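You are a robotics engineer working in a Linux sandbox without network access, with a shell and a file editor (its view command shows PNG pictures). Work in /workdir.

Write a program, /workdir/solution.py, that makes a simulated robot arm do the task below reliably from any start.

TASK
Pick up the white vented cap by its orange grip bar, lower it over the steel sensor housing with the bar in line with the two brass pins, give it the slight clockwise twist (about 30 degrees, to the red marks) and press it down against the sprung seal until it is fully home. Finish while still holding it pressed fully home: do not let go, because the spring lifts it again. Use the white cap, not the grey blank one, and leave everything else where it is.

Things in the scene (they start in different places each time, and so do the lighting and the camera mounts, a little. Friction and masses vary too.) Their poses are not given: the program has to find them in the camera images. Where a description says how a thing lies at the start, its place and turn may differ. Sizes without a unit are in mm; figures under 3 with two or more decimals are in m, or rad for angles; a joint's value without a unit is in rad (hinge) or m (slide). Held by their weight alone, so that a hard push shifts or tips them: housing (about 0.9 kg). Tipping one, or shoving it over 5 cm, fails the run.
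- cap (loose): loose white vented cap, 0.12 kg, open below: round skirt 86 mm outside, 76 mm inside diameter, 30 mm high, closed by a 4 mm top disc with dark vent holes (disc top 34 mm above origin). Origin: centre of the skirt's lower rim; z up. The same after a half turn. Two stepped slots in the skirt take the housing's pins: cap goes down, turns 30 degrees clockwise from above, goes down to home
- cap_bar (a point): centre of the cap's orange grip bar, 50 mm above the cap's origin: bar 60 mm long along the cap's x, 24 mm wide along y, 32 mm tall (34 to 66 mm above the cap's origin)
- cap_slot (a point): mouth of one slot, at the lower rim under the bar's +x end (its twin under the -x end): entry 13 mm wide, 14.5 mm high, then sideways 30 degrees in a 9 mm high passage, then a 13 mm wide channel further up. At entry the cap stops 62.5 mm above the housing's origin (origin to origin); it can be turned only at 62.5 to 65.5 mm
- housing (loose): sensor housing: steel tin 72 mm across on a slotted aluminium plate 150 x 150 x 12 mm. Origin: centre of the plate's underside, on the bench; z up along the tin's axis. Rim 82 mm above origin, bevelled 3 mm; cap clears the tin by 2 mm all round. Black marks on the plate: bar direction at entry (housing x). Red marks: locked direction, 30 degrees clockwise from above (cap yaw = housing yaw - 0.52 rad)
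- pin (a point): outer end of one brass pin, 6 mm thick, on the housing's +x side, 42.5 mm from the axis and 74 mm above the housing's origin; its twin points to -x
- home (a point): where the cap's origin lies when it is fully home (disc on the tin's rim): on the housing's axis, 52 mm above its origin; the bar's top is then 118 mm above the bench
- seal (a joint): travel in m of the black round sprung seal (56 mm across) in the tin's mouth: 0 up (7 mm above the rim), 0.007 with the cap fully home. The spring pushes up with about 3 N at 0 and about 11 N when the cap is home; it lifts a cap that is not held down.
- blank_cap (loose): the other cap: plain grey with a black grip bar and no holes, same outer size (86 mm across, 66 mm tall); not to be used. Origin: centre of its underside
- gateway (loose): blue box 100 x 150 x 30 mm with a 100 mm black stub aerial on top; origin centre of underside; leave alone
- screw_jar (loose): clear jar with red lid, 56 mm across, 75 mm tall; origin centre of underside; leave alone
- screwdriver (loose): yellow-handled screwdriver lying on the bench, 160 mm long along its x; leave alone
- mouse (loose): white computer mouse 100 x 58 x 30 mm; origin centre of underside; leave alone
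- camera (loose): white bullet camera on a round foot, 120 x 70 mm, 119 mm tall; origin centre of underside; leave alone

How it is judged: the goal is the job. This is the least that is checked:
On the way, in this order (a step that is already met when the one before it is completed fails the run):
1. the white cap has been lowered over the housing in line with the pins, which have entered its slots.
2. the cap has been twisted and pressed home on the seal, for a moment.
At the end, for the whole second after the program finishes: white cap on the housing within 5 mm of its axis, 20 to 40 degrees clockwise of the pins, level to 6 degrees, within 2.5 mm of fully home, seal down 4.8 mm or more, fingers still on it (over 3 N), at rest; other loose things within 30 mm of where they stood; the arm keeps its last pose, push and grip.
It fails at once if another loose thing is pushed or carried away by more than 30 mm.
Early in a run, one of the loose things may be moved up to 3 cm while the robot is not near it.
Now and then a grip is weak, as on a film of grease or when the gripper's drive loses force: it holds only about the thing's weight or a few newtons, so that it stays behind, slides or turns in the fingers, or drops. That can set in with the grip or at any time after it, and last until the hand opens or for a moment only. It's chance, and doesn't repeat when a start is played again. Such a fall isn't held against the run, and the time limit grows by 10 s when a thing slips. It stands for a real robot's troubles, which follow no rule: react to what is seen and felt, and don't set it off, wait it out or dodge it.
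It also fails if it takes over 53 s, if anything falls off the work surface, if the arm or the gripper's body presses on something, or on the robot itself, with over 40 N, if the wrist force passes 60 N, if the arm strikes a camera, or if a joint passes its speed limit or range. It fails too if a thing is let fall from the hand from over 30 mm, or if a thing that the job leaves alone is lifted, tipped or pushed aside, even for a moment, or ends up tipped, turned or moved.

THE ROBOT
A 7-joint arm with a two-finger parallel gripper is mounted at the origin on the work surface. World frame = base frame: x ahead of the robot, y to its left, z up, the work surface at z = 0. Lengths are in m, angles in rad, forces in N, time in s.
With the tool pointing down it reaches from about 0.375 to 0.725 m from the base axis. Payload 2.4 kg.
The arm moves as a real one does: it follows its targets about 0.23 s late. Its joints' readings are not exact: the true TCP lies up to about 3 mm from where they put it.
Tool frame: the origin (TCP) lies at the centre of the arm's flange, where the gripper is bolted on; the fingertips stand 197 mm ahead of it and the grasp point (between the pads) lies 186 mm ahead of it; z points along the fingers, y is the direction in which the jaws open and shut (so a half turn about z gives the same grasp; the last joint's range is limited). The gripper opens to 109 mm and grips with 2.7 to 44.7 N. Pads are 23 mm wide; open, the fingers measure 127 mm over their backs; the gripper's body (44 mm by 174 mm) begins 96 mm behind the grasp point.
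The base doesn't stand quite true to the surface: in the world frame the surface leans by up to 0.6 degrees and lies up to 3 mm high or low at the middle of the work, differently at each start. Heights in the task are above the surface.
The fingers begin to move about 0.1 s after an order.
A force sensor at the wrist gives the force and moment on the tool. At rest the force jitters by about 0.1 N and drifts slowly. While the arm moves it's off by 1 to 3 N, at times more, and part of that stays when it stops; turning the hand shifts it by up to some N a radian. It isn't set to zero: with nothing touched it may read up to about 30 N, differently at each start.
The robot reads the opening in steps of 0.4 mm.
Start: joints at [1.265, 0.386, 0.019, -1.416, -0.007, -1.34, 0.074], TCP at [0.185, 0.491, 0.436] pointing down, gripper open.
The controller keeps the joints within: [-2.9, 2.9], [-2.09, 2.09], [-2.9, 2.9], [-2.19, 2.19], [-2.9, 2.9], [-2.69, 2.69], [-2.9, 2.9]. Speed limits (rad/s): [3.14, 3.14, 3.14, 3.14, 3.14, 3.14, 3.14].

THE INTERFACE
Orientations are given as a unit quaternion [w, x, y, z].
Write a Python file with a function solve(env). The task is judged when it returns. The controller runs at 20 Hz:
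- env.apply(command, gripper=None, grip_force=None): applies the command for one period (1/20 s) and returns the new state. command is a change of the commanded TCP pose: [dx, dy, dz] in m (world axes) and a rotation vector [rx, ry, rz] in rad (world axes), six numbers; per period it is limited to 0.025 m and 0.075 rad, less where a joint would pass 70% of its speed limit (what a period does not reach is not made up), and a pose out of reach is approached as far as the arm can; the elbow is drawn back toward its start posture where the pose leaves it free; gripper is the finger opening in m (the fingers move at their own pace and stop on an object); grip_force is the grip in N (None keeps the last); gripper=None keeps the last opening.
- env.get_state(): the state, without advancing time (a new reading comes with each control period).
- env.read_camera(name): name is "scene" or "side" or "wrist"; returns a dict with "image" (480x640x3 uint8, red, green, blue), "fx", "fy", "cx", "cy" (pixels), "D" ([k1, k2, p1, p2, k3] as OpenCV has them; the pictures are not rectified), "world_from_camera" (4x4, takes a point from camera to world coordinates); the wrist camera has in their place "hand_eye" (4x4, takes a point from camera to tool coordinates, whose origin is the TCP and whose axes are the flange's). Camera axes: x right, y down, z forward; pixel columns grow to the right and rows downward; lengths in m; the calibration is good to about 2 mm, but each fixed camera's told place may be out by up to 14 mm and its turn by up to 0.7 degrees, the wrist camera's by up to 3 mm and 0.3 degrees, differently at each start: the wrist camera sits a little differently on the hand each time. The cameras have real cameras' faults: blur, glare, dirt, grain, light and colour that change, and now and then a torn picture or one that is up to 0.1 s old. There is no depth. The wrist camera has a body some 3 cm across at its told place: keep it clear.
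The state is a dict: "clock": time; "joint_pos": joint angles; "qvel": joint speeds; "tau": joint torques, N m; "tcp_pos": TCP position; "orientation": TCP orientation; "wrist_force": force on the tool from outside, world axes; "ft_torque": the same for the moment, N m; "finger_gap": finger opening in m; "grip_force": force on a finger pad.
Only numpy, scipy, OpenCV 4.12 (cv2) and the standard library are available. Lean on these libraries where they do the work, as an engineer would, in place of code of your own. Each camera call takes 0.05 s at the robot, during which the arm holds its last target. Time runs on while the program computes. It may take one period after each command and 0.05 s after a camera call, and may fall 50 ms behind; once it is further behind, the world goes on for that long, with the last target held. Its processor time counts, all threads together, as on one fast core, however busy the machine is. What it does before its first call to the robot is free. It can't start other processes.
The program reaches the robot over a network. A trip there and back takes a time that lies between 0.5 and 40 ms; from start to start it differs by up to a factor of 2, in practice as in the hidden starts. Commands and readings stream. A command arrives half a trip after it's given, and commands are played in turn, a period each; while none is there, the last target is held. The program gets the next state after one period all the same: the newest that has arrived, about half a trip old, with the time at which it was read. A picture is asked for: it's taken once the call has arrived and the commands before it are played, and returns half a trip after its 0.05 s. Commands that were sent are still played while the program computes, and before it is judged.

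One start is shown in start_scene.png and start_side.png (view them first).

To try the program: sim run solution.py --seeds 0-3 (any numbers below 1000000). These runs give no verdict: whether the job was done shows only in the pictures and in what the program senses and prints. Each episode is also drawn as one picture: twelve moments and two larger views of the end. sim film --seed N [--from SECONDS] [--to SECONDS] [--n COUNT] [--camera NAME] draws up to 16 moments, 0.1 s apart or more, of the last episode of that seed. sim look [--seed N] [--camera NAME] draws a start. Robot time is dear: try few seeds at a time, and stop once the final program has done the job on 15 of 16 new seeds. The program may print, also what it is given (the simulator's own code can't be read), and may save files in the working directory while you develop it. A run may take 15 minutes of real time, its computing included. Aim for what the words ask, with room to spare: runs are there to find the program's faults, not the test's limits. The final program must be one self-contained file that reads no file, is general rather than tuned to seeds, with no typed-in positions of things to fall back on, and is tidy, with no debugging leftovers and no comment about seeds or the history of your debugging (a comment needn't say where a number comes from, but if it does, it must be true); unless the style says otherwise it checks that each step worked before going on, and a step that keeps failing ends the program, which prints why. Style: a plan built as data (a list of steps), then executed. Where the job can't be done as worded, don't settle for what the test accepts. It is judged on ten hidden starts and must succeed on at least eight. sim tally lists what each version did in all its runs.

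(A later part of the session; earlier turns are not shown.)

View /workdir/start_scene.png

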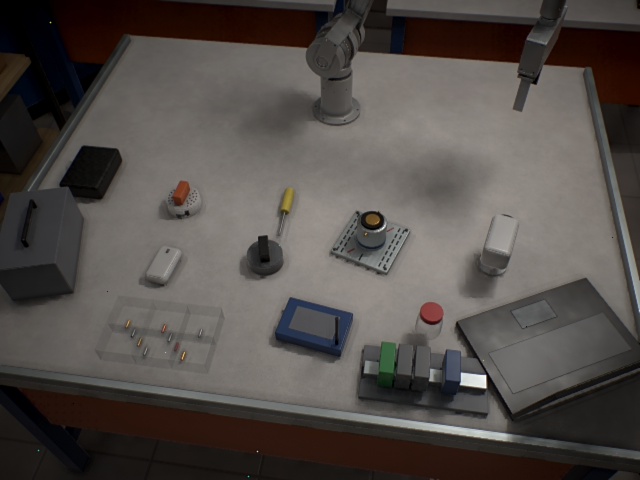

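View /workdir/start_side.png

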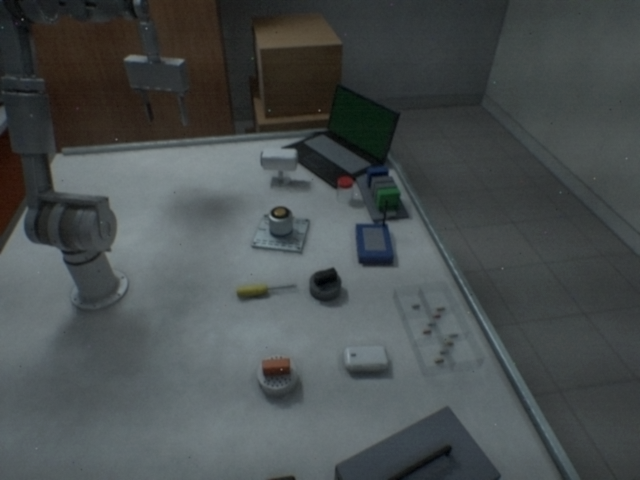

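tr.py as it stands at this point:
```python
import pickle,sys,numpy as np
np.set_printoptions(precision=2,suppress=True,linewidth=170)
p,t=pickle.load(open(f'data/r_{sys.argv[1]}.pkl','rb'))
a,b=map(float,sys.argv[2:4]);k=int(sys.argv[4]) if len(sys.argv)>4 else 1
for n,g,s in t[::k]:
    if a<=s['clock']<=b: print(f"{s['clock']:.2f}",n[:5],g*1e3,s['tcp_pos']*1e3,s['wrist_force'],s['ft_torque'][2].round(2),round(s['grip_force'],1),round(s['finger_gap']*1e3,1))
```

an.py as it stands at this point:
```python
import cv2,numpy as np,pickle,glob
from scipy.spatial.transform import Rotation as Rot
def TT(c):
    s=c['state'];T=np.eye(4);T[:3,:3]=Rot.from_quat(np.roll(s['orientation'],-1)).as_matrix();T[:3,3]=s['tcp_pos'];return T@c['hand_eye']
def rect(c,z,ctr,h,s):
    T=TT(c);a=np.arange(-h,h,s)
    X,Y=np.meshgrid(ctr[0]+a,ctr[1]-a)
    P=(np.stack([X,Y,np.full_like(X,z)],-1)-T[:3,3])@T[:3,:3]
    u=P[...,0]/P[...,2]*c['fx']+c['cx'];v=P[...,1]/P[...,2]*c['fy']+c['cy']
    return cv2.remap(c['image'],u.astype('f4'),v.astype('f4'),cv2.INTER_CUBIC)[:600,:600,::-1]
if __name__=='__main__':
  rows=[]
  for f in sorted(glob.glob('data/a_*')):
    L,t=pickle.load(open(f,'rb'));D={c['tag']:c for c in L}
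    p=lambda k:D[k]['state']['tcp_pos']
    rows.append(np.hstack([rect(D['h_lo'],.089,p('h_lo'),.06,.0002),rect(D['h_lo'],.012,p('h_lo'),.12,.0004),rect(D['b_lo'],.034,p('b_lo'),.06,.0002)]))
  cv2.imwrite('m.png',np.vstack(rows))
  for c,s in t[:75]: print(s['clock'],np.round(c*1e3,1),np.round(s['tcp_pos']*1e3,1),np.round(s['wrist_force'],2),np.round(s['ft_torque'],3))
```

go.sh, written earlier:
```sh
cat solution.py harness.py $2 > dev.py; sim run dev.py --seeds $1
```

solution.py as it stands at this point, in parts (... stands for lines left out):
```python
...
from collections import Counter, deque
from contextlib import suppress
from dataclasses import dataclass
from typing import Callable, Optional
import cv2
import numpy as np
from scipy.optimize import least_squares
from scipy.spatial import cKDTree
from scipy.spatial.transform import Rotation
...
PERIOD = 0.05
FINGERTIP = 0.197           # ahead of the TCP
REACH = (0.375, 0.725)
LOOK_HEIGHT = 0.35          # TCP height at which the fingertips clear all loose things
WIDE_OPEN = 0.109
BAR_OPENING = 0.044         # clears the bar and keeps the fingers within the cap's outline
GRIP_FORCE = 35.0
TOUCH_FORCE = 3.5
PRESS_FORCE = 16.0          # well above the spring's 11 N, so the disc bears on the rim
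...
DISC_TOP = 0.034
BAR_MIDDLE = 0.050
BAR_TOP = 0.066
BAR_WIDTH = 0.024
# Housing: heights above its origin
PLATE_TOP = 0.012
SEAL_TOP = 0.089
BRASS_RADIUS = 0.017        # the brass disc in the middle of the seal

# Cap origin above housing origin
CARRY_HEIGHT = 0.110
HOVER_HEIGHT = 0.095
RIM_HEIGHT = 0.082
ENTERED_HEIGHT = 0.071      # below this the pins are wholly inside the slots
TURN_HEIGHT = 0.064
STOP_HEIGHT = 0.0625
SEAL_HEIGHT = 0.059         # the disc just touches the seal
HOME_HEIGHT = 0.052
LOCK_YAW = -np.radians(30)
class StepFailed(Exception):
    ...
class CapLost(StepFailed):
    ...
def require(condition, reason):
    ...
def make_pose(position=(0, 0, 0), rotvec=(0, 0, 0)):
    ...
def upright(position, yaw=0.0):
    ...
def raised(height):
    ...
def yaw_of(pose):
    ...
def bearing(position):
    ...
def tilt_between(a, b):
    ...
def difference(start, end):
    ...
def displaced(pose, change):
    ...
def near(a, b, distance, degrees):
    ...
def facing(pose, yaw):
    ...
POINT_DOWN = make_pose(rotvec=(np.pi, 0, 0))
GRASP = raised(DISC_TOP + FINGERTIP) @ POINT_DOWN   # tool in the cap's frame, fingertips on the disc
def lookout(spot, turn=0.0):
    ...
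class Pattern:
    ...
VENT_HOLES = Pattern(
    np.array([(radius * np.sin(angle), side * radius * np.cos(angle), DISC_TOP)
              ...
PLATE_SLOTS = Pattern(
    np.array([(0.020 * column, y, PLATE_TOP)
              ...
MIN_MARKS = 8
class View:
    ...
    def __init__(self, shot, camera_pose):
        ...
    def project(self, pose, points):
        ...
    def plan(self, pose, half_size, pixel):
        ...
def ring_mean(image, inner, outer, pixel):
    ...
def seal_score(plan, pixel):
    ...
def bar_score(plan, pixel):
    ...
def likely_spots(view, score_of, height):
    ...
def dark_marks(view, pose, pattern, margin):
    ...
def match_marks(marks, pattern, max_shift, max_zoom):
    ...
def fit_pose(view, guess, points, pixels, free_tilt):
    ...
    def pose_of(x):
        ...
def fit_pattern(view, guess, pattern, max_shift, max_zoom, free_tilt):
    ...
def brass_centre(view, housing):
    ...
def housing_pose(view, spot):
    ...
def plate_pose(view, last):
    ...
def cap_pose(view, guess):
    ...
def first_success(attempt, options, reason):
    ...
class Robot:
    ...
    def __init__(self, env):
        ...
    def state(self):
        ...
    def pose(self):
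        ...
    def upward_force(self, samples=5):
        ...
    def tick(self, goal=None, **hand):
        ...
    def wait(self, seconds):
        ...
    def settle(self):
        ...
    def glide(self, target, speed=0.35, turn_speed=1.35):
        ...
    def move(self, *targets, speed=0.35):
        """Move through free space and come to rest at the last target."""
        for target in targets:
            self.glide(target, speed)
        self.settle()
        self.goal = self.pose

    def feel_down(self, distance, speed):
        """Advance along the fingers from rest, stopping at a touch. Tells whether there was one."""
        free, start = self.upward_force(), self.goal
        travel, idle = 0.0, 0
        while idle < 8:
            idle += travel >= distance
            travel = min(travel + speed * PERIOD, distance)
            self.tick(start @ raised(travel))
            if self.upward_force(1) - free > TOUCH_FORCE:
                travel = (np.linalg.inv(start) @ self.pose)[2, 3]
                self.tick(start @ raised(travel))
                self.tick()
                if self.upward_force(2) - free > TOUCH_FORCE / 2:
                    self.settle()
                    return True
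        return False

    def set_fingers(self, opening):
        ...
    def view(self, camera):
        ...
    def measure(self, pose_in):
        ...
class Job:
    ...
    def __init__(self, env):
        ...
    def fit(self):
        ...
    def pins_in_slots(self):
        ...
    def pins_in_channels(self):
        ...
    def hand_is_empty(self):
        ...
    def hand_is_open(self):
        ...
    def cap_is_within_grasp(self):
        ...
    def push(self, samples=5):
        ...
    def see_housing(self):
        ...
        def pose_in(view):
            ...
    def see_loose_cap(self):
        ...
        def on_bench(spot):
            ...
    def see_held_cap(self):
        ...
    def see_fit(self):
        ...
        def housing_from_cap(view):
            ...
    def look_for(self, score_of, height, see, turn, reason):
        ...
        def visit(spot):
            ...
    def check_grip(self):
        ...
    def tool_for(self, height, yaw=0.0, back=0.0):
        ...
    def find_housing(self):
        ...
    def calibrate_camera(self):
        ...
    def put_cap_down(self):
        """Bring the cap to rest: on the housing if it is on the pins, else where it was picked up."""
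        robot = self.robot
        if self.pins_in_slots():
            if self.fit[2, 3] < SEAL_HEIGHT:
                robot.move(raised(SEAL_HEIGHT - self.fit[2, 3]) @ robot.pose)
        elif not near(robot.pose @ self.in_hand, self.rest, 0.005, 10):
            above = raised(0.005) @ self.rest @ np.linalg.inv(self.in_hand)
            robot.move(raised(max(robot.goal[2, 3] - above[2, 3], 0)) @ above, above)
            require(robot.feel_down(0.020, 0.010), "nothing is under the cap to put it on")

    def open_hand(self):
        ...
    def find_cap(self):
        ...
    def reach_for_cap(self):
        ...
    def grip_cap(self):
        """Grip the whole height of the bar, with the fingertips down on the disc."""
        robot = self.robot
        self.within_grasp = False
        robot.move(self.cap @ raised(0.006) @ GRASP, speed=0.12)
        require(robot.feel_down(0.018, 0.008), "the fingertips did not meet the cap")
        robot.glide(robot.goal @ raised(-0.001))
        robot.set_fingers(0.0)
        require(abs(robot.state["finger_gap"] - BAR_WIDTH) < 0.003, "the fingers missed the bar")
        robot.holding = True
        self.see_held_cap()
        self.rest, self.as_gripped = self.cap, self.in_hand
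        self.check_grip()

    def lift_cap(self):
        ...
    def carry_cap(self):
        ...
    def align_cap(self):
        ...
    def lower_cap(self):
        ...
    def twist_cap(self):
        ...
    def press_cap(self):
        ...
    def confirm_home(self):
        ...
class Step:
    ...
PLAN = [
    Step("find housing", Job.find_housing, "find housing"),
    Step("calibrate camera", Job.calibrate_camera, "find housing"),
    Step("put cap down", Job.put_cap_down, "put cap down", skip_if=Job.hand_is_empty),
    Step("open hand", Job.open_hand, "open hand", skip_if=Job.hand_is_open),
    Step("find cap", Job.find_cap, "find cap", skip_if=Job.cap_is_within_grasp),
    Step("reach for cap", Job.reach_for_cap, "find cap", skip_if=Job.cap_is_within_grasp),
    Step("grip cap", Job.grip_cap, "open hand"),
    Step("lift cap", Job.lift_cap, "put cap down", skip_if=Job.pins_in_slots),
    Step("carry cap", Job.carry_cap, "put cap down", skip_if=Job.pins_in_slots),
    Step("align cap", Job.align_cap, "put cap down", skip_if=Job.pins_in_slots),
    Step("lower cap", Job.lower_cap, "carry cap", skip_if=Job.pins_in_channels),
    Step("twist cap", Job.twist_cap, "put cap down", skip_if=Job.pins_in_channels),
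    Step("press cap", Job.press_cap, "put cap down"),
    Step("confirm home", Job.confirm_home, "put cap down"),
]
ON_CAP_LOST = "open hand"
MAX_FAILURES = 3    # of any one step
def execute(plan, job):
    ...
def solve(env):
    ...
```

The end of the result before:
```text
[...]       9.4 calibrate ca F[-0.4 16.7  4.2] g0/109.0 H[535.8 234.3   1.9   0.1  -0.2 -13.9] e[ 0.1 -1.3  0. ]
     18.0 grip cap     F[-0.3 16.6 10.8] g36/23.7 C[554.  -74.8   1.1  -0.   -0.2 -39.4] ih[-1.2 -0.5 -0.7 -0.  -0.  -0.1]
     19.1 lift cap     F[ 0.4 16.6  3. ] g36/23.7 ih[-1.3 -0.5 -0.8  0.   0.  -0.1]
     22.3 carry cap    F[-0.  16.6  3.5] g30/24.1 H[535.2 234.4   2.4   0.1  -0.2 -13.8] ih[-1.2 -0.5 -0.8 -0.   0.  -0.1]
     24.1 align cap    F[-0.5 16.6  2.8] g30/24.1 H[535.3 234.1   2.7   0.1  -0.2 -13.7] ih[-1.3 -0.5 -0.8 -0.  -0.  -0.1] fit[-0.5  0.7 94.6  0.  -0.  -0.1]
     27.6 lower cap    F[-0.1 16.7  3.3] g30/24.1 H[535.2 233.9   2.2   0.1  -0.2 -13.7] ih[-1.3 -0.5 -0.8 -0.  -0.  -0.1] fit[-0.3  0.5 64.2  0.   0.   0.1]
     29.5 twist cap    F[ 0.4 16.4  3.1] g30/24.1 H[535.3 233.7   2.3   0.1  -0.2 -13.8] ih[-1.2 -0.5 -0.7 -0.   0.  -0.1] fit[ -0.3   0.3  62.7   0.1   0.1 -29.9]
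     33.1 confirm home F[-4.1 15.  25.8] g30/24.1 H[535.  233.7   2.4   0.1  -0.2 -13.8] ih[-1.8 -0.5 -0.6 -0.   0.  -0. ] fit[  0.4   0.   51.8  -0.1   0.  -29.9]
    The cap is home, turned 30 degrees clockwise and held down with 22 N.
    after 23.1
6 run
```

```bash
cd /workdir; python3 tr.py 28638 11.9 14.2 2; echo; python3 tr.py 17699 19 22.5 4; echo; python3 tr.py 53667 21 26.4 4; grep "find housing F" o.txt | tail -2; ls pics | tail -20
```

```text
11.95 grip  [ 591.99 -139.48  235.18] [ 591.94 -139.47  236.71] [ 2.75  9.89 -2.12] 0.09 0.0 43.8
12.05 grip  [ 592.   -139.47  234.38] [ 591.94 -139.47  235.9 ] [ 2.83  9.58 -2.07] 0.09 0.0 43.8
12.15 grip  [ 592.   -139.47  233.58] [ 591.96 -139.45  235.31] [ 2.96  9.71 -0.51] 0.09 0.7 43.8
12.25 grip  [ 592.01 -139.47  232.78] [ 592.02 -139.35  235.23] [ 1.96 10.08  3.36] 0.08 2.8 43.8
12.35 grip  [ 591.99 -139.48  235.23] [ 592.03 -139.21  235.18] [ 1.35 10.37  5.95] 0.04 4.1 43.8
12.45 grip  [ 591.99 -139.48  235.23] [ 592.05 -139.21  235.16] [ 1.1  10.41  6.62] 0.04 4.4 43.8
12.55 grip  [ 591.99 -139.48  235.23] [ 592.07 -139.2   235.17] [ 1.29 10.42  6.73] 0.05 4.4 43.8
12.65 grip  [ 591.98 -139.48  235.73] [ 592.1  -139.19  235.16] [ 1.6  10.3   6.99] 0.06 4.6 43.8
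12.75 grip  [ 591.98 -139.48  236.23] [ 592.13 -139.16  235.15] [ 1.9  10.3   7.21] 0.06 4.7 43.8
12.85 grip  [ 591.98 -139.48  236.23] [ 592.11 -139.58  235.11] [1.58 8.4  3.73] 0.06 2.6 41.5
12.95 grip  [ 591.98 -139.48  236.23] [ 592.01 -140.6   235.17] [ 2.84 11.02  5.59] 0.1 8.6 29.5
13.05 grip  [ 591.98 -139.48  236.23] [ 592.9  -137.35  235.09] [ 3.58 11.13  5.54] 0.1 41.8 23.7
13.15 grip  [ 591.98 -139.48  236.23] [ 592.87 -137.42  235.09] [ 2.73 10.41  6.26] 0.09 16.1 24.1
13.37 grip  [ 591.98 -139.48  236.23] [ 592.93 -137.33  235.09] [ 2.73 10.17  6.58] 0.09 11.5 24.1
13.47 open  [ 591.98 -139.48  236.23] [ 592.94 -137.33  235.09] [ 2.54 10.35  6.59] 0.1 11.5 24.1
13.57 open  [ 591.98 -139.48  236.23] [ 593.2  -136.17  235.16] [ 3.33 12.89  7.97] 0.09 4.9 31.8
13.67 open  [ 591.98 -139.48  236.23] [ 593.3  -136.15  235.19] [ 2.87 11.58  8.23] 0.09 5.2 41.9
13.77 open  [ 591.98 -139.48  236.23] [ 593.36 -135.94  235.2 ] [ 2.8  11.89  8.87] 0.09 5.5 43.8
13.87 open  [ 591.98 -139.48  236.23] [ 593.39 -135.85  235.21] [ 3.   11.86  8.42] 0.09 5.1 43.8
14.09 open  [ 591.98 -139.48  236.23] [ 593.43 -135.78  235.2 ] [ 2.91 11.7   8.17] 0.09 5.1 43.8
14.19 grip  [ 591.64 -142.55  238.6 ] [ 593.43 -135.79  235.2 ] [ 3.11 11.53  7.78] 0.09 4.9 43.8

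19.23 carry [554.33 -75.7  253.62] [554.43 -75.71 249.2 ] [ 0.52 16.43  2.99] -0.39 32.2 23.7
19.43 carry [554.33 -75.7  285.82] [554.3  -75.68 256.39] [ 0.09 16.96  2.17] -0.39 29.6 24.1
19.62 carry [554.33 -75.7  325.98] [554.63 -75.72 284.5 ] [ 0.28 16.97  2.91] -0.38 29.6 24.1
19.82 carry [554.33 -75.7  343.85] [554.78 -75.75 319.92] [-0.15 16.49  3.56] -0.38 29.6 24.1
20.02 carry [550.3  -62.35 343.85] [554.16 -75.18 338.86] [-0.25 17.13  2.95] -0.38 29.6 24.1
20.23 carry [538.88 -24.48 343.85] [550.28 -65.44 344.09] [-0.64 14.91  4.  ] -0.37 29.6 24.1
20.43 carry [521.9   31.78 343.85] [540.44 -26.66 344.27] [ 0.9  13.92  2.09] -0.39 29.6 24.1
20.62 carry [502.13  97.31 343.85] [525.23  27.07 344.58] [ 0.04 16.2   2.26] -0.41 29.6 24.1
20.82 carry [482.77 161.48 343.85] [506.7   90.37 344.69] [-0.51 17.    3.1 ] -0.45 29.6 24.1
21.02 carry [466.95 213.91 343.85] [486.85 155.77 344.68] [ 0.94 16.86  2.52] -0.45 29.6 24.1
21.23 carry [457.25 246.08 343.85] [468.9  207.15 344.84] [ 0.4  17.04  3.  ] -0.47 29.6 24.1
21.43 carry [454.97 253.63 343.85] [458.05 240.39 345.55] [-0.59 16.86  2.65] -0.47 29.6 24.1
21.62 carry [454.97 253.63 343.85] [455.16 251.65 344.65] [-0.48 16.64  2.94] -0.47 29.6 24.1
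21.82 carry [454.97 253.63 343.85] [455.22 252.95 344.22] [-0.14 16.54  3.22] -0.47 29.6 24.1
22.22 carry [455.22 253.06 344.17] [455.14 253.48 344.1 ] [ 0.18 16.53  3.25] -0.48 29.6 24.1
22.48 align [465.51 250.57 342.29] [455.38 253.53 344.07] [-0.21 16.83  3.37] -0.48 29.6 24.1

21.07 lower [467.58 199.53 320.45] [467.2  200.44 323.64] [-6.41  4.52 -5.3 ] 0.04 41.5 23.7
21.27 lower [467.29 200.57 314.27] [467.55 201.58 320.73] [-5.33  4.36 -4.8 ] 0.04 41.5 23.7
21.48 lower [467.29 200.57 314.27] [467.06 202.27 315.83] [-5.81  4.13 -5.84] 0.03 41.5 23.7
21.68 lower [467.29 200.57 314.27] [466.82 202.26 314.62] [-6.32  4.5  -5.51] 0.04 41.5 23.7
21.88 lower [466.8  202.25 313.01] [466.75 202.23 314.21] [-6.25  4.67 -5.42] 0.04 41.5 23.7
22.07 lower [466.81 202.25 311.01] [466.8  202.26 312.84] [-6.23  4.34 -5.33] 0.04 41.5 23.7
22.27 lower [466.82 202.24 309.01] [466.75 202.22 310.94] [-6.08  4.43 -5.5 ] 0.04 41.5 23.7
22.48 lower [466.83 202.24 307.01] [466.72 202.22 308.96] [-5.95  4.57 -5.59] 0.04 41.5 23.7
22.68 lower [466.83 202.24 305.01] [466.81 201.99 307.02] [-6.    3.91 -5.46] 0.04 41.5 23.7
22.88 lower [466.84 202.24 303.01] [466.77 201.9  305.  ] [-5.67  3.74 -5.33] 0.04 41.6 23.7
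23.07 lower [466.85 202.24 301.01] [466.76 201.88 303.01] [-5.71  3.37 -5.31] 0.04 41.6 23.7
23.27 lower [466.86 202.24 299.01] [466.76 201.87 301.02] [-5.52  3.02 -5.14] 0.04 41.7 23.7
23.48 lower [466.87 202.24 297.01] [466.75 201.91 299.02] [-5.48  3.56 -5.24] 0.04 41.7 23.7
23.68 lower [466.88 202.24 295.01] [466.76 201.95 297.02] [-5.72  3.54 -5.1 ] 0.04 41.7 23.7
23.88 lower [466.88 202.23 293.27] [466.81 201.98 295.  ] [-5.95  3.39 -4.85] 0.04 41.7 23.7
24.07 lower [466.88 202.23 293.27] [466.85 201.94 293.51] [-5.47  3.02 -5.24] 0.04 41.7 23.7
24.27 lower [466.88 202.23 293.27] [466.87 201.89 293.12] [-5.58  2.62 -5.2 ] 0.04 41.7 23.7
24.60 twist [466.89 202.2  293.27] [466.69 202.19 292.91] [-5.39  2.91 -5.02] 0.04 41.7 23.7
24.80 twist [466.96 201.93 293.25] [466.71 202.12 292.63] [-5.58  2.66 -5.08] 0.05 41.7 23.7
25.00 twist [467.08 201.46 293.22] [466.41 201.95 292.25] [-6.01  3.24 -5.28] 0.04 41.6 23.7
25.20 twist [467.22 200.92 293.19] [466.51 201.74 292.22] [-5.15  3.26 -5.55] 0.03 41.6 23.7
25.40 twist [467.34 200.45 293.16] [466.53 201.44 292.13] [-5.89  2.9  -5.57] 0.03 41.5 23.7
25.60 twist [467.41 200.18 293.14] [466.55 201.17 292.04] [-5.23  3.9  -5.35] 0.01 41.5 23.7
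25.80 twist [467.41 200.14 293.14] [466.57 201.02 292.11] [-5.    4.43 -5.35] 0.0 41.5 23.7
26.00 twist [467.41 200.14 293.14] [466.66 200.95 292.36] [-6.2   4.56 -5.41] 0.0 41.5 23.7
26.26 twist [467.41 200.14 293.14] [467.25 200.91 292.11] [-6.24  4.51 -5.37] -0.0 41.5 23.7
      3.0 find housing F[-1.3 15.7  4.4] g0/109.0 H[523.1 254.4   2.3   0.1  -0.5 -13.8]
      7.3 find housing F[-1.5 15.7  4.5] g0/109.0 H[536.9 234.    2.2   0.1  -0.4 -13.5]
film_15_11.png
film_15_12.png
film_15_13.png
film_15_8.png
film_15_9.png
film_4_3.png
film_4_4.png
film_4_5.png
film_5_3.png
film_9_4.png
film_9_5.png
film_9_6.png
film_9_7.png
look_1.png
look_2.png
look_3.png
look_4.png
look_5.png
look_6.png
look_7.png
```

```bash
cd /workdir; python3 - <<'E'
s=open('solution.py').read()
def rep(a,b):
    global s
    assert s.count(a)==1,a
    s=s.replace(a,b)
rep("""        self.settle()
        self.goal = self.pose
""","""        self.settle()
        # A large error is travel that the arm did not make up. A small one is partly joint
        # friction, which the arm's own controller will work off.
        error = difference(self.goal, self.pose)
        self.goal = displaced(self.goal, error * (0.35 if near(self.goal, self.pose, 0.003, 1.5) else 1))
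""")
rep("""                    self.settle()
                    return True
        return False
""","""                    self.ease_off(free)
                    return True
        return False

    def ease_off(self, free):
        \"\"\"Back away from a touch until the force is down to its free reading.\"\"\"
        self.tick(self.goal @ raised(-0.0015))
        for _ in range(20):
            if self.upward_force(1) - free < 1:
                break
            self.tick(self.goal @ raised(-0.0003))
        self.tick(self.pose @ raised(-0.0005))
""")
rep("        robot.glide(robot.goal @ raised(-0.001))\n","")
rep("with the fingertips down on the disc","with the fingertips just clear of the disc")
rep("HOVER_HEIGHT = 0.095","HOVER_HEIGHT = 0.100")
rep("raised(SEAL_HEIGHT - self.fit[2, 3])","raised(SEAL_HEIGHT + 0.002 - self.fit[2, 3])")
rep("self.tick(self.pose @ raised(-0.0005))","self.tick(raised(self.pose[2, 3] + 0.0005 - self.goal[2, 3]) @ self.goal)")
open('solution.py','w').write(s)
E
mk(){ cat > $1 <<E
_f=dict(n=0,i=0,on=False)
_F=$2
def FAULT(job,step,k):
    if _f['i']>=len(_F): return k
    st,at,kind=_F[_f['i']]
    if step==st or _f['n']>=at: _f['n']+=1
    n=_f['n']-at
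    if n==0:
        print('INJECT',kind,job.robot.state['clock'])
        if kind=='weak': _f.update(n=0,i=_f['i']+1); return dict(k,grip_force=2.7)
        return dict(k,gripper=0.028)
    if n==7:
        _f.update(n=0,i=_f['i']+1); return dict(k,gripper=0.0)
    return k
E
}
mk f1.py "[('press cap',25,'weak')]"; mk f2.py "[('carry cap',32,'drop')]"; mk f3.py "[('lower cap',8,'drop')]"; mk f4.py "[('align cap',1,'drop')]"
for i in 1 2 3 4; do sh go.sh $((13+i)) f$i.py | cut -c1-190; done
```

```text
seed 14: ran (43.54 s)
  peaks (forces smoothed over 0.04 s; joint_speed as a share of its limit): {'wrist_N': 23.07, 'joint_speed': 0.37}
  printed:
    key 44373
      2.6 find housing F[ 4.2  3.6 -2. ] g0/109.0 H[504.4 260.2  -0.8  -0.   -0.2  20.5]
      4.9 calibrate ca F[ 4.2  3.8 -2.1] g0/109.0 H[488.5 265.8  -0.6  -0.3  -0.3  20.5] e[0. 0. 0.]
    'calibrate camera' failed: the housing moved between the two views. Going back to 'find housing'.
      7.0 find housing F[ 4.   3.3 -2. ] g0/109.0 H[489.5 264.9  -0.9  -0.   -0.2  20.7]
      9.0 calibrate ca F[ 4.4  3.8 -2. ] g0/109.0 H[490.  266.2  -1.3  -0.3  -0.2  20.3] e[ 1.2 -0.3  0. ]
     12.4 find cap     F[ 4.4  3.9 -2. ] g0/109.0 C[ 425.5 -192.5   -0.4   -0.3   -0.2   23.2]
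     14.3 reach for ca F[ 4.6  3.7 -2. ] g0/43.8 C[ 425.5 -192.5    0.1   -0.3   -0.2   23.2]
     17.6 grip cap     F[ 4.1  3.8 -3.5] g35/23.7 C[ 424.8 -193.     0.2   -0.3   -0.2   22.9] ih[-0.6 -0.4 -2.5  0.  -0.  -0.2]
     18.7 lift cap     F[ 4.6  3.5 -3.5] g35/23.7 ih[-0.6 -0.5 -2.6  0.   0.  -0.2]
     22.5 carry cap    F[ 4.4  3.6 -3.4] g35/23.7 H[489.4 267.   -0.8  -0.3  -0.3  20.7] ih[-0.5 -0.6 -2.5  0.  -0.  -0.2]
     24.1 align cap    F[ 4.4  3.6 -3.5] g35/23.7 H[489.6 266.4  -1.1  -0.2  -0.3  20.5] ih[-0.5 -0.5 -2.6  0.   0.  -0.2] fit[  0.    1.  100.4  -0.   -0.    0.2]
     27.7 lower cap    F[ 4.5  3.5 -3.5] g35/23.7 H[489.8 265.9  -1.3  -0.2  -0.3  20.4] ih[-0.6 -0.6 -2.6 -0.   0.  -0.2] fit[-0.1  1.3 64.   0.  -0.   0.2]
     29.6 twist cap    F[ 4.6  3.5 -3.2] g35/23.7 H[490.1 265.7  -1.4  -0.2  -0.3  20.4] ih[-0.5 -0.6 -2.6 -0.  -0.  -0.2] fit[ -0.1   1.   63.1   0.1   0.  -29.9]
    INJECT weak 30.7833
     32.8 press cap    F[ 1.1  2.7 15.5] g9/24.1 ih[-0.5 -0.6 -2.6 -0.  -0.  -0.2]
     33.3 confirm home F[-0.4  1.8 20.5] g11/24.1 H[489.8 265.6  -1.1  -0.2  -0.3  20.5] ih[-0.6 -0.5 -1.4 -0.  -0.  -0.1] fit[  0.2   0.5  52.   -0.    0.2 -29.8]
    'confirm home' failed: the grip has gone weak. Going back to 'put cap down'.
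     34.5 put cap down F[ 4.5  3.5 -3.4] g6/24.1 C[489.6 265.9  50.9  -0.3  -0.1  -9.4] ih[-0.6 -0.5 -1.4 -0.  -0.  -0.1]
     35.2 open hand    F[ 4.7  3.6 -2.2] g0/43.8 C[488.7 266.   57.6  -0.3  -0.1  -9.2]
     38.4 grip cap     F[ 4.4  3.9 -1.6] g35/23.7 C[488.8 265.8  57.9  -0.4  -0.1  -9.2] ih[ 0.3 -0.5 -2.5 -0.   0.   0. ]
     40.7 press cap    F[-0.3  1.5 14.9] g35/23.7 ih[ 0.3 -0.5 -2.5 -0.   0.   0. ]
     41.2 confirm home F[-0.5  1.3 15. ] g35/23.7 H[489.8 265.6  -1.1  -0.2  -0.3  20.5] ih[ 0.2 -0.5 -2.4  0.  -0.  -0. ] fit[  0.1   0.6  52.   -0.2   0.2 -29.7]
    The cap is home, turned 30 degrees clockwise and held down with 17 N.
    after 16.6
seed 14 drawn, picture: /workdir/pics/film_16_14.png
1 run
seed 15: ran (47.13 s)
  peaks (forces smoothed over 0.04 s; joint_speed as a share of its limit): {'wrist_N': 23.94, 'joint_speed': 0.37}
  printed:
    key 15396
      3.7 find housing F[-1.8 -1.1  3.2] g0/109.0 H[526.3 161.8   0.2   0.1  -0.6 -26.2]
      6.1 calibrate ca F[-1.4 -2.4  3.5] g0/109.0 H[529.  160.9  -0.2   0.   -0.9 -26.1] e[-0.   2.9  0. ]
     10.1 find cap     F[-1.7 -2.8  3.5] g0/109.0 C[ 500.5 -419.5   -4.3    0.    -0.9  -31. ]
     12.1 reach for ca F[-1.2 -3.   3.5] g0/43.8 C[ 500.3 -420.1   -4.6    0.    -0.9  -31. ]
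     15.9 grip cap     F[-1.2 -2.7  3.2] g35/23.7 C[ 499.2 -419.9   -5.3    0.1   -0.9  -31.5] ih[-0.9 -0.1 -2.1 -0.   0.  -0.4]
     16.9 lift cap     F[-1.2 -2.9  2.2] g35/23.7 ih[-0.9 -0.1 -2.1 -0.  -0.  -0.4]
    INJECT drop 18.475
     19.1 carry cap    F[-2.3 -2.3  2.3] g0/6.2 H[529.  160.9  -0.2   0.   -0.9 -26.1]
    'carry cap' failed: the cap has slipped out of the fingers. Going back to 'open hand'.
     20.2 open hand    F[-0.9 -2.6  3.2] g0/43.8 C[ 499.4 -420.     9.5    0.    -0.9  -31.4]
     22.7 find cap     F[-1.1 -2.5  3.3] g0/109.0 C[ 536.6 -260.7   -3.4    0.    -0.9  -26.7]
     24.3 reach for ca F[-1.4 -2.7  3.4] g0/43.8 C[ 536.7 -261.1   -3.3    0.    -0.9  -26.6]
     27.9 grip cap     F[-1.4 -2.4  3.7] g35/24.1 C[ 535.6 -261.1   -3.9    0.1   -0.9  -27.2] ih[-0.5 -0.1 -1.6 -0.   0.  -0.5]
     29.0 lift cap     F[-1.3 -2.7  2.1] g35/24.1 ih[-0.5 -0.1 -1.7 -0.   0.  -0.5]
     32.7 carry cap    F[-1.2 -2.6  2.3] g35/24.1 H[528.8 161.3  -0.7   0.1  -1.  -26.2] ih[-0.2 -0.3 -0.9 -0.   0.  -0.5]
     35.8 align cap    F[-1.  -2.7  2.6] g35/24.1 H[528.9 160.8  -0.2   0.1  -1.  -26.2] ih[-0.2 -0.3 -1.  -0.   0.  -0.5] fit[-0.3  0.1 99.9  0.   0.   0.1]
     39.4 lower cap    F[-1.1 -2.6  2.6] g35/24.1 H[529.1 160.5  -0.2   0.1  -1.  -26.2] ih[-0.3 -0.3 -1.1  0.  -0.  -0.5] fit[-0.3  0.2 63.8  0.  -0.  -0.1]
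     41.3 twist cap    F[-1.4 -2.9  2.3] g35/24.1 H[529.6 160.5  -0.4   0.1  -1.  -26.3] ih[-0.2 -0.3 -1.1 -0.  -0.  -0.6] fit[ -0.6  -0.1  63.    0.1   0.1 -30. ]
     44.3 press cap    F[-5.8 -3.7 22.4] g35/24.1 ih[-0.2 -0.3 -1.1 -0.  -0.  -0.6]
     44.8 confirm home F[-7.3 -3.7 26.5] g35/24.1 H[529.3 160.5   0.1   0.1  -1.  -26.2] ih[-0.2 -0.2 -0.8  0.   0.  -0.6] fit[  0.1  -0.   51.9  -0.    0.  -30. ]
    The cap is home, turned 30 degrees clockwise and held down with 24 N.
    after 24.0
seed 15 drawn, picture: /workdir/pics/film_17_15.png
1 run
seed 16: ran (37.4 s)
  peaks (forces smoothed over 0.04 s; joint_speed as a share of its limit): {'wrist_N': 22.28, 'joint_speed': 0.42}
  printed:
    key 39544
      3.2 find housing F[ 3.8 -1.   4.3] g0/109.0 H[538.1 170.4   4.2  -0.1  -0.1  -8.8]
      5.4 calibrate ca F[2.5 0.1 4.5] g0/109.0 H[538.8 171.8   4.2   0.   -0.1  -8.9] e[1.6 0.2 0. ]
      7.9 find cap     F[ 2.4 -0.5  4.3] g0/109.0 C[575.8 -47.    4.7   0.   -0.1  28.2]
      9.6 reach for ca F[ 2.9 -0.9  4.5] g0/43.8 C[575.7 -47.    4.6   0.   -0.1  28.2]
     13.1 grip cap     F[ 2.8 -0.9  3.5] g35/23.7 C[574.5 -47.2   4.5   0.1  -0.1  27.7] ih[-0.8  0.2 -1.5  0.  -0.  -0.4]
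     14.1 lift cap     F[ 2.7 -0.9  2.7] g35/23.7 ih[-0.7  0.2 -1.4 -0.  -0.  -0.4]
     17.1 carry cap    F[2.6 0.1 2.8] g35/23.7 H[538.5 171.8   3.2   0.1  -0.2  -8.9] ih[-0.6 -0.1 -1.2 -0.   0.  -0.5]
     18.6 align cap    F[2.4 0.  2.9] g35/23.7 H[538.7 171.6   3.7   0.1  -0.2  -8.8] ih[-0.7  0.1 -1.2  0.   0.  -0.5] fit[-0.4  0.7 99.6 -0.  -0.   0. ]
    INJECT drop 18.9083
     20.5 lower cap    F[2.6 0.  3.3] g35/23.7 H[539.1 171.8   3.6   0.1  -0.2  -8.7] ih[  0.   -0.1 -24.   -0.   -0.   -0.4] fit[-0.4 -0.7 62.7  0.2  0.1 -0.1]
     20.5 twist cap    F[2.6 0.  3.3] g35/23.7 H[539.1 171.8   3.6   0.1  -0.2  -8.7] ih[  0.   -0.1 -24.   -0.   -0.   -0.4] fit[-0.4 -0.7 62.7  0.2  0.1 -0.1]
    'twist cap' failed: the cap has slid in the fingers. Going back to 'put cap down'.
     20.5 put cap down F[2.6 0.  3.3] g35/23.7 C[538.7 170.9  66.4   0.3  -0.2  -8.8] ih[  0.   -0.1 -24.   -0.   -0.   -0.4]
     21.3 open hand    F[2.4 0.  4.5] g0/43.8 C[539.9 172.3  66.   -1.4  -7.1  -8.6]
     23.2 find cap     F[ 2.8 -0.6  4.6] g0/109.0 C[539.6 173.   66.1  -1.4  -7.1  -8.5]
     24.7 reach for ca F[2.2 0.3 4.3] g0/43.8 C[540.3 172.4  66.4  -1.4  -7.1  -8.5]
     28.5 grip cap     F[ 2.1 -0.3  4.7] g35/23.7 C[540.5 172.6  66.4  -1.4  -7.1  -8.6] ih[-0.1 -0.  -1.1  0.   0.  -0.3]
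     28.7 lower cap    F[ 2.7 -0.3  5.2] g35/23.7 H[538.8 171.4   4.1   0.1  -0.2  -8.9] ih[-0.1 -0.  -1.1  0.  -0.  -0.3] fit[ 1.4  1.6 62.3 -0.4 -7.   0.2]
     31.6 twist cap    F[2.4 0.7 3. ] g35/23.7 H[538.8 171.7   3.7   0.1  -0.2  -8.9] ih[-0.  -0.  -1.1  0.  -0.  -0.2] fit[  0.2  -0.4  64.3  -0.    0.  -30. ]
     34.6 press cap    F[-2.2 -0.1 21.8] g35/23.7 ih[-0.  -0.  -1.1  0.  -0.  -0.2]
     35.1 confirm home F[-3.4 -0.9 25. ] g35/23.7 H[538.8 171.6   3.7   0.1  -0.2  -8.9] ih[-0.   0.  -0.9  0.  -0.  -0.2] fit[  0.5  -0.2  52.2  -0.1   0.1 -29.9]
    The cap is home, turned 30 degrees clockwise and held down with 21 N.
    after 22.9
seed 16 drawn, picture: /workdir/pics/film_18_16.png
1 run
seed 17: ran (46.68 s, 0.06 s of it while the program computed)
  peaks (forces smoothed over 0.04 s; joint_speed as a share of its limit): {'wrist_N': 23.72, 'joint_speed': 0.39}
  printed:
    key 89685
      4.2 find housing F[ 9.5  1.2 -3.1] g0/109.0 H[628.7 124.9   3.6  -0.4  -0.5  -7.8]
      6.7 calibrate ca F[10.1  0.6 -3.1] g0/109.0 H[627.7 123.3   4.   -0.3  -0.5  -7.8] e[-1.7  0.2  0. ]
     10.4 find cap     F[10.   0.1 -2.7] g0/109.0 C[ 396.8 -316.7   -0.7   -0.3   -0.5  -23.7]
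     12.0 reach for ca F[10.1  0.5 -2.7] g0/43.8 C[ 396.7 -316.8   -0.6   -0.3   -0.5  -23.8]
     15.6 grip cap     F[10.1  0.5 -2.1] g35/23.7 C[ 396.2 -316.7   -0.7   -0.3   -0.5  -24.1] ih[-0.5  0.2 -1.  -0.  -0.  -0.3]
     16.6 lift cap     F[10.3  0.5 -4. ] g35/23.7 ih[-0.5  0.2 -1.   0.   0.  -0.3]
     20.4 carry cap    F[ 9.7  0.6 -4.1] g35/23.7 H[627.7 123.5   3.8  -0.4  -0.4  -7.8] ih[-0.4  0.1 -0.9  0.   0.  -0.3]
    INJECT drop 20.4417
     21.1 align cap    F[12.1  0.6 -3.4] g0/6.2 H[627.7 123.5   3.8  -0.4  -0.4  -7.8] fit[-84.8  -0.5 110.6   0.   -0.    0.1]
    'align cap' failed: the cap has slipped out of the fingers. Going back to 'open hand'.
     22.1 open hand    F[10.   0.8 -2.9] g0/43.8 C[542.9 133.6 113.9  -0.3  -0.5  -7.7]
     24.1 find cap     F[10.   1.1 -2.9] g0/109.0 C[531.9 136.7  11.3 -11.    1.  -20.4]
     25.6 reach for ca F[10.2  0.7 -2.6] g0/43.8 C[532.  136.2  11.5 -11.    1.  -20.5]
     29.2 grip cap     F[ 9.7  0.4 -2.2] g35/24.1 C[531.1 136.3  11.1 -11.    1.  -20. ] ih[-0.3  0.1 -0.6  0.   0.   0.4]
     30.2 lift cap     F[ 9.9  0.7 -3.7] g35/24.1 ih[-0.4  0.1 -0.6  0.   0.   0.4]
     33.1 carry cap    F[10.2  0.7 -4. ] g35/24.1 H[628.  123.2   4.   -0.4  -0.4  -7.8] ih[-0.3  0.2 -0.7  0.  -0.   0.4]
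     35.0 align cap    F[10.   0.9 -3.9] g35/24.1 H[628.  123.1   3.6  -0.4  -0.4  -7.7] ih[-0.3  0.1 -0.7  0.   0.   0.4] fit[  0.1  -0.1 100.4  -0.   -0.   -0. ]
     38.6 lower cap    F[ 9.9  1.1 -3.8] g35/24.1 H[628.  123.2   3.5  -0.4  -0.4  -7.8] ih[-0.3  0.1 -0.7  0.   0.   0.4] fit[ 0.1 -0.1 64.  -0.  -0.   0. ]
     40.5 twist cap    F[10.1  0.4 -3.9] g35/24.1 H[628.4 123.    3.7  -0.4  -0.4  -7.9] ih[-0.3  0.1 -0.7  0.   0.   0.4] fit[ -0.4   0.4  62.5   0.1   0.  -29.9]
     43.8 press cap    F[ 4.6  0.6 15.2] g35/24.1 ih[-0.3  0.1 -0.7  0.   0.   0.4]
     44.3 confirm home F[ 2.6  0.4 19.8] g35/24.1 H[627.9 123.1   3.8  -0.4  -0.4  -7.8] ih[-0.2  0.2 -0.5  0.   0.   0.4] fit[  0.2  -0.1  51.8  -0.1   0.  -30. ]
    The cap is home, turned 30 degrees clockwise and held down with 22 N.
    after 23.5
seed 17 drawn, picture: /workdir/pics/film_19_17.png
1 run
```

View /workdir/pics/film_19_17.png

```bash
cd /workdir; cat > off2.py <<'E'
from an import *
import solution as S,collections
np.set_printoptions(precision=2,suppress=True,linewidth=160)
def scores(v,fn,h):
    keep=[]
    def f(p,px):
        s=fn(p,px);keep.append(s.copy());return s
    sp=S.likely_spots(v,f,h)
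    return [round(float(keep[0][round((p[1]+.6)/.003),round((p[0]-.55+.6)/.003)]),2) for p in sp],sp
for f in sorted(glob.glob('data/r_*')):
    L,t=pickle.load(open(f,'rb'))
    V=lambda c:S.View(c,c['world_from_camera'] if 'world_from_camera' in c else TT(c))
    W=lambda n:[c for c in L if c['tag']==n and c['name']=='wrist']
    c=W('carry cap')[-3]; sc,sp=scores(V(c),S.seal_score,.089); H=S.housing_pose(V(c),sp[0])
    n=[]
    for tag in('carry cap','align cap','lower cap','twist cap','confirm home'):
        c=W(tag)[-1];v=V(c);T=TT(c)@np.linalg.inv(c['hand_eye'])
        n.append((len(S.fit_pattern(v,H,S.PLATE_SLOTS,.009,.04,False)[1]),len(S.fit_pattern(v,T@np.linalg.inv(S.GRASP),S.VENT_HOLES,.025,.35,True)[1])))
    print(f[7:-4],'seal',scores(V(L[0]),S.seal_score,.089)[0],sc,'bar',scores(V(L[0]),S.bar_score,.05)[0],scores(V(W('find cap')[-1]),S.bar_score,.05)[0],n,list(collections.Counter(c['tag'] for c in L).values()))
E
python3 off2.py
```

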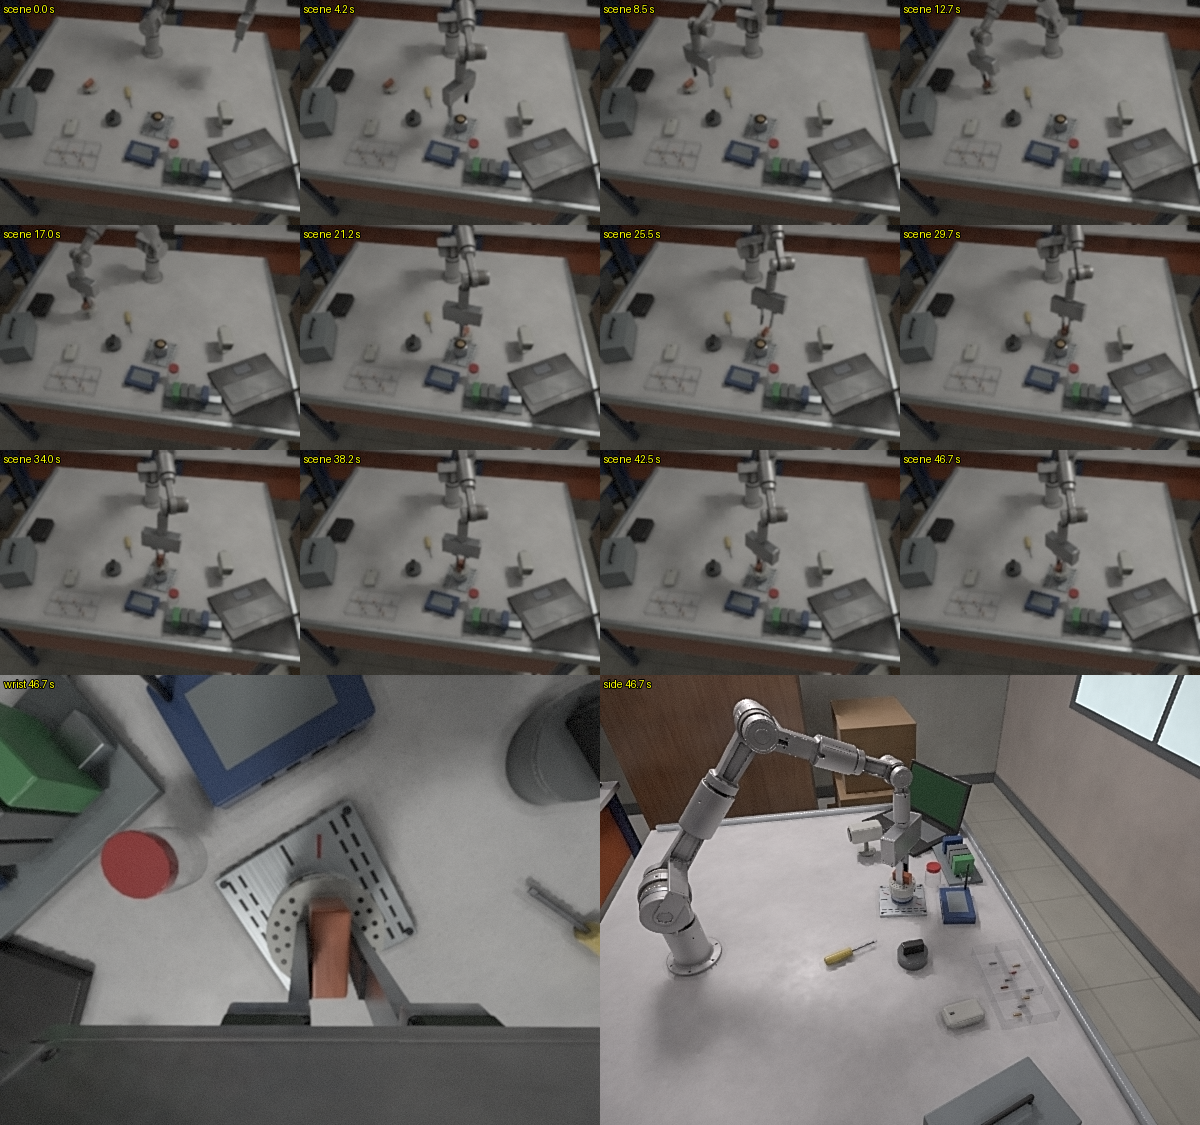

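```text
1532 seal [0.8, 0.23] [0.86, 0.23] bar [0.46] [0.46] [(24, 15), (15, 15), (15, 15), (15, 15), (15, 15)] [3, 2, 3, 2, 2, 2, 4, 6, 3, 2, 2]
15396 seal [0.76] [0.74, 0.19, 0.18] bar [0.71] [0.28] [(24, 10), (15, 10), (15, 10), (15, 10), (15, 10)] [3, 2, 6, 4, 4, 4, 3, 4, 6, 2, 2, 2]
15476 seal [0.95] [0.88, 0.41] bar [0.86] [0.49] [(24, 15), (15, 15), (15, 15), (15, 15), (16, 15)] [3, 2, 3, 2, 2, 2, 4, 2, 2, 2, 2]
17699 seal [0.75, 0.19, 0.18] [0.86, 0.4] bar [0.74] [0.49] [(24, 15), (15, 15), (15, 15), (15, 15), (16, 15)] [6, 4, 3, 2, 2, 2, 4, 2, 2, 2, 2]
19238 seal [0.58] [0.77, 0.32] bar [0.51] [0.4] [(24, 15), (15, 15), (15, 15), (15, 14), (15, 14)] [6, 4, 3, 2, 2, 2, 4, 4, 2, 2, 2]
Traceback (most recent call last):
  File "/workdir/off2.py", line 18, in <module>
    n.append((len(S.fit_pattern(v,H,S.PLATE_SLOTS,.009,.04,False)[1]),len(S.fit_pattern(v,T@np.linalg.inv(S.GRASP),S.VENT_HOLES,.025,.35,True)[1])))
                                                                          ~~~~~~~~~~~~~^^^^^^^^^^^^^^^^^^^^^^^^^^^^^^^^^^^^^^^^^^^^^^^^^^^^^^^
  File "/workdir/solution.py", line 280, in fit_pattern
    require(good.sum() >= MIN_MARKS, "too few marks lie where they should")
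    ~~~~~~~^^^^^^^^^^^^^^^^^^^^^^^^^^^^^^^^^^^^^^^^^^^^^^^^^^^^^^^^^^^^^^^^
  File "/workdir/solution.py", line 64, in require
    raise StepFailed(reason)
solution.StepFailed: too few marks lie where they should
```

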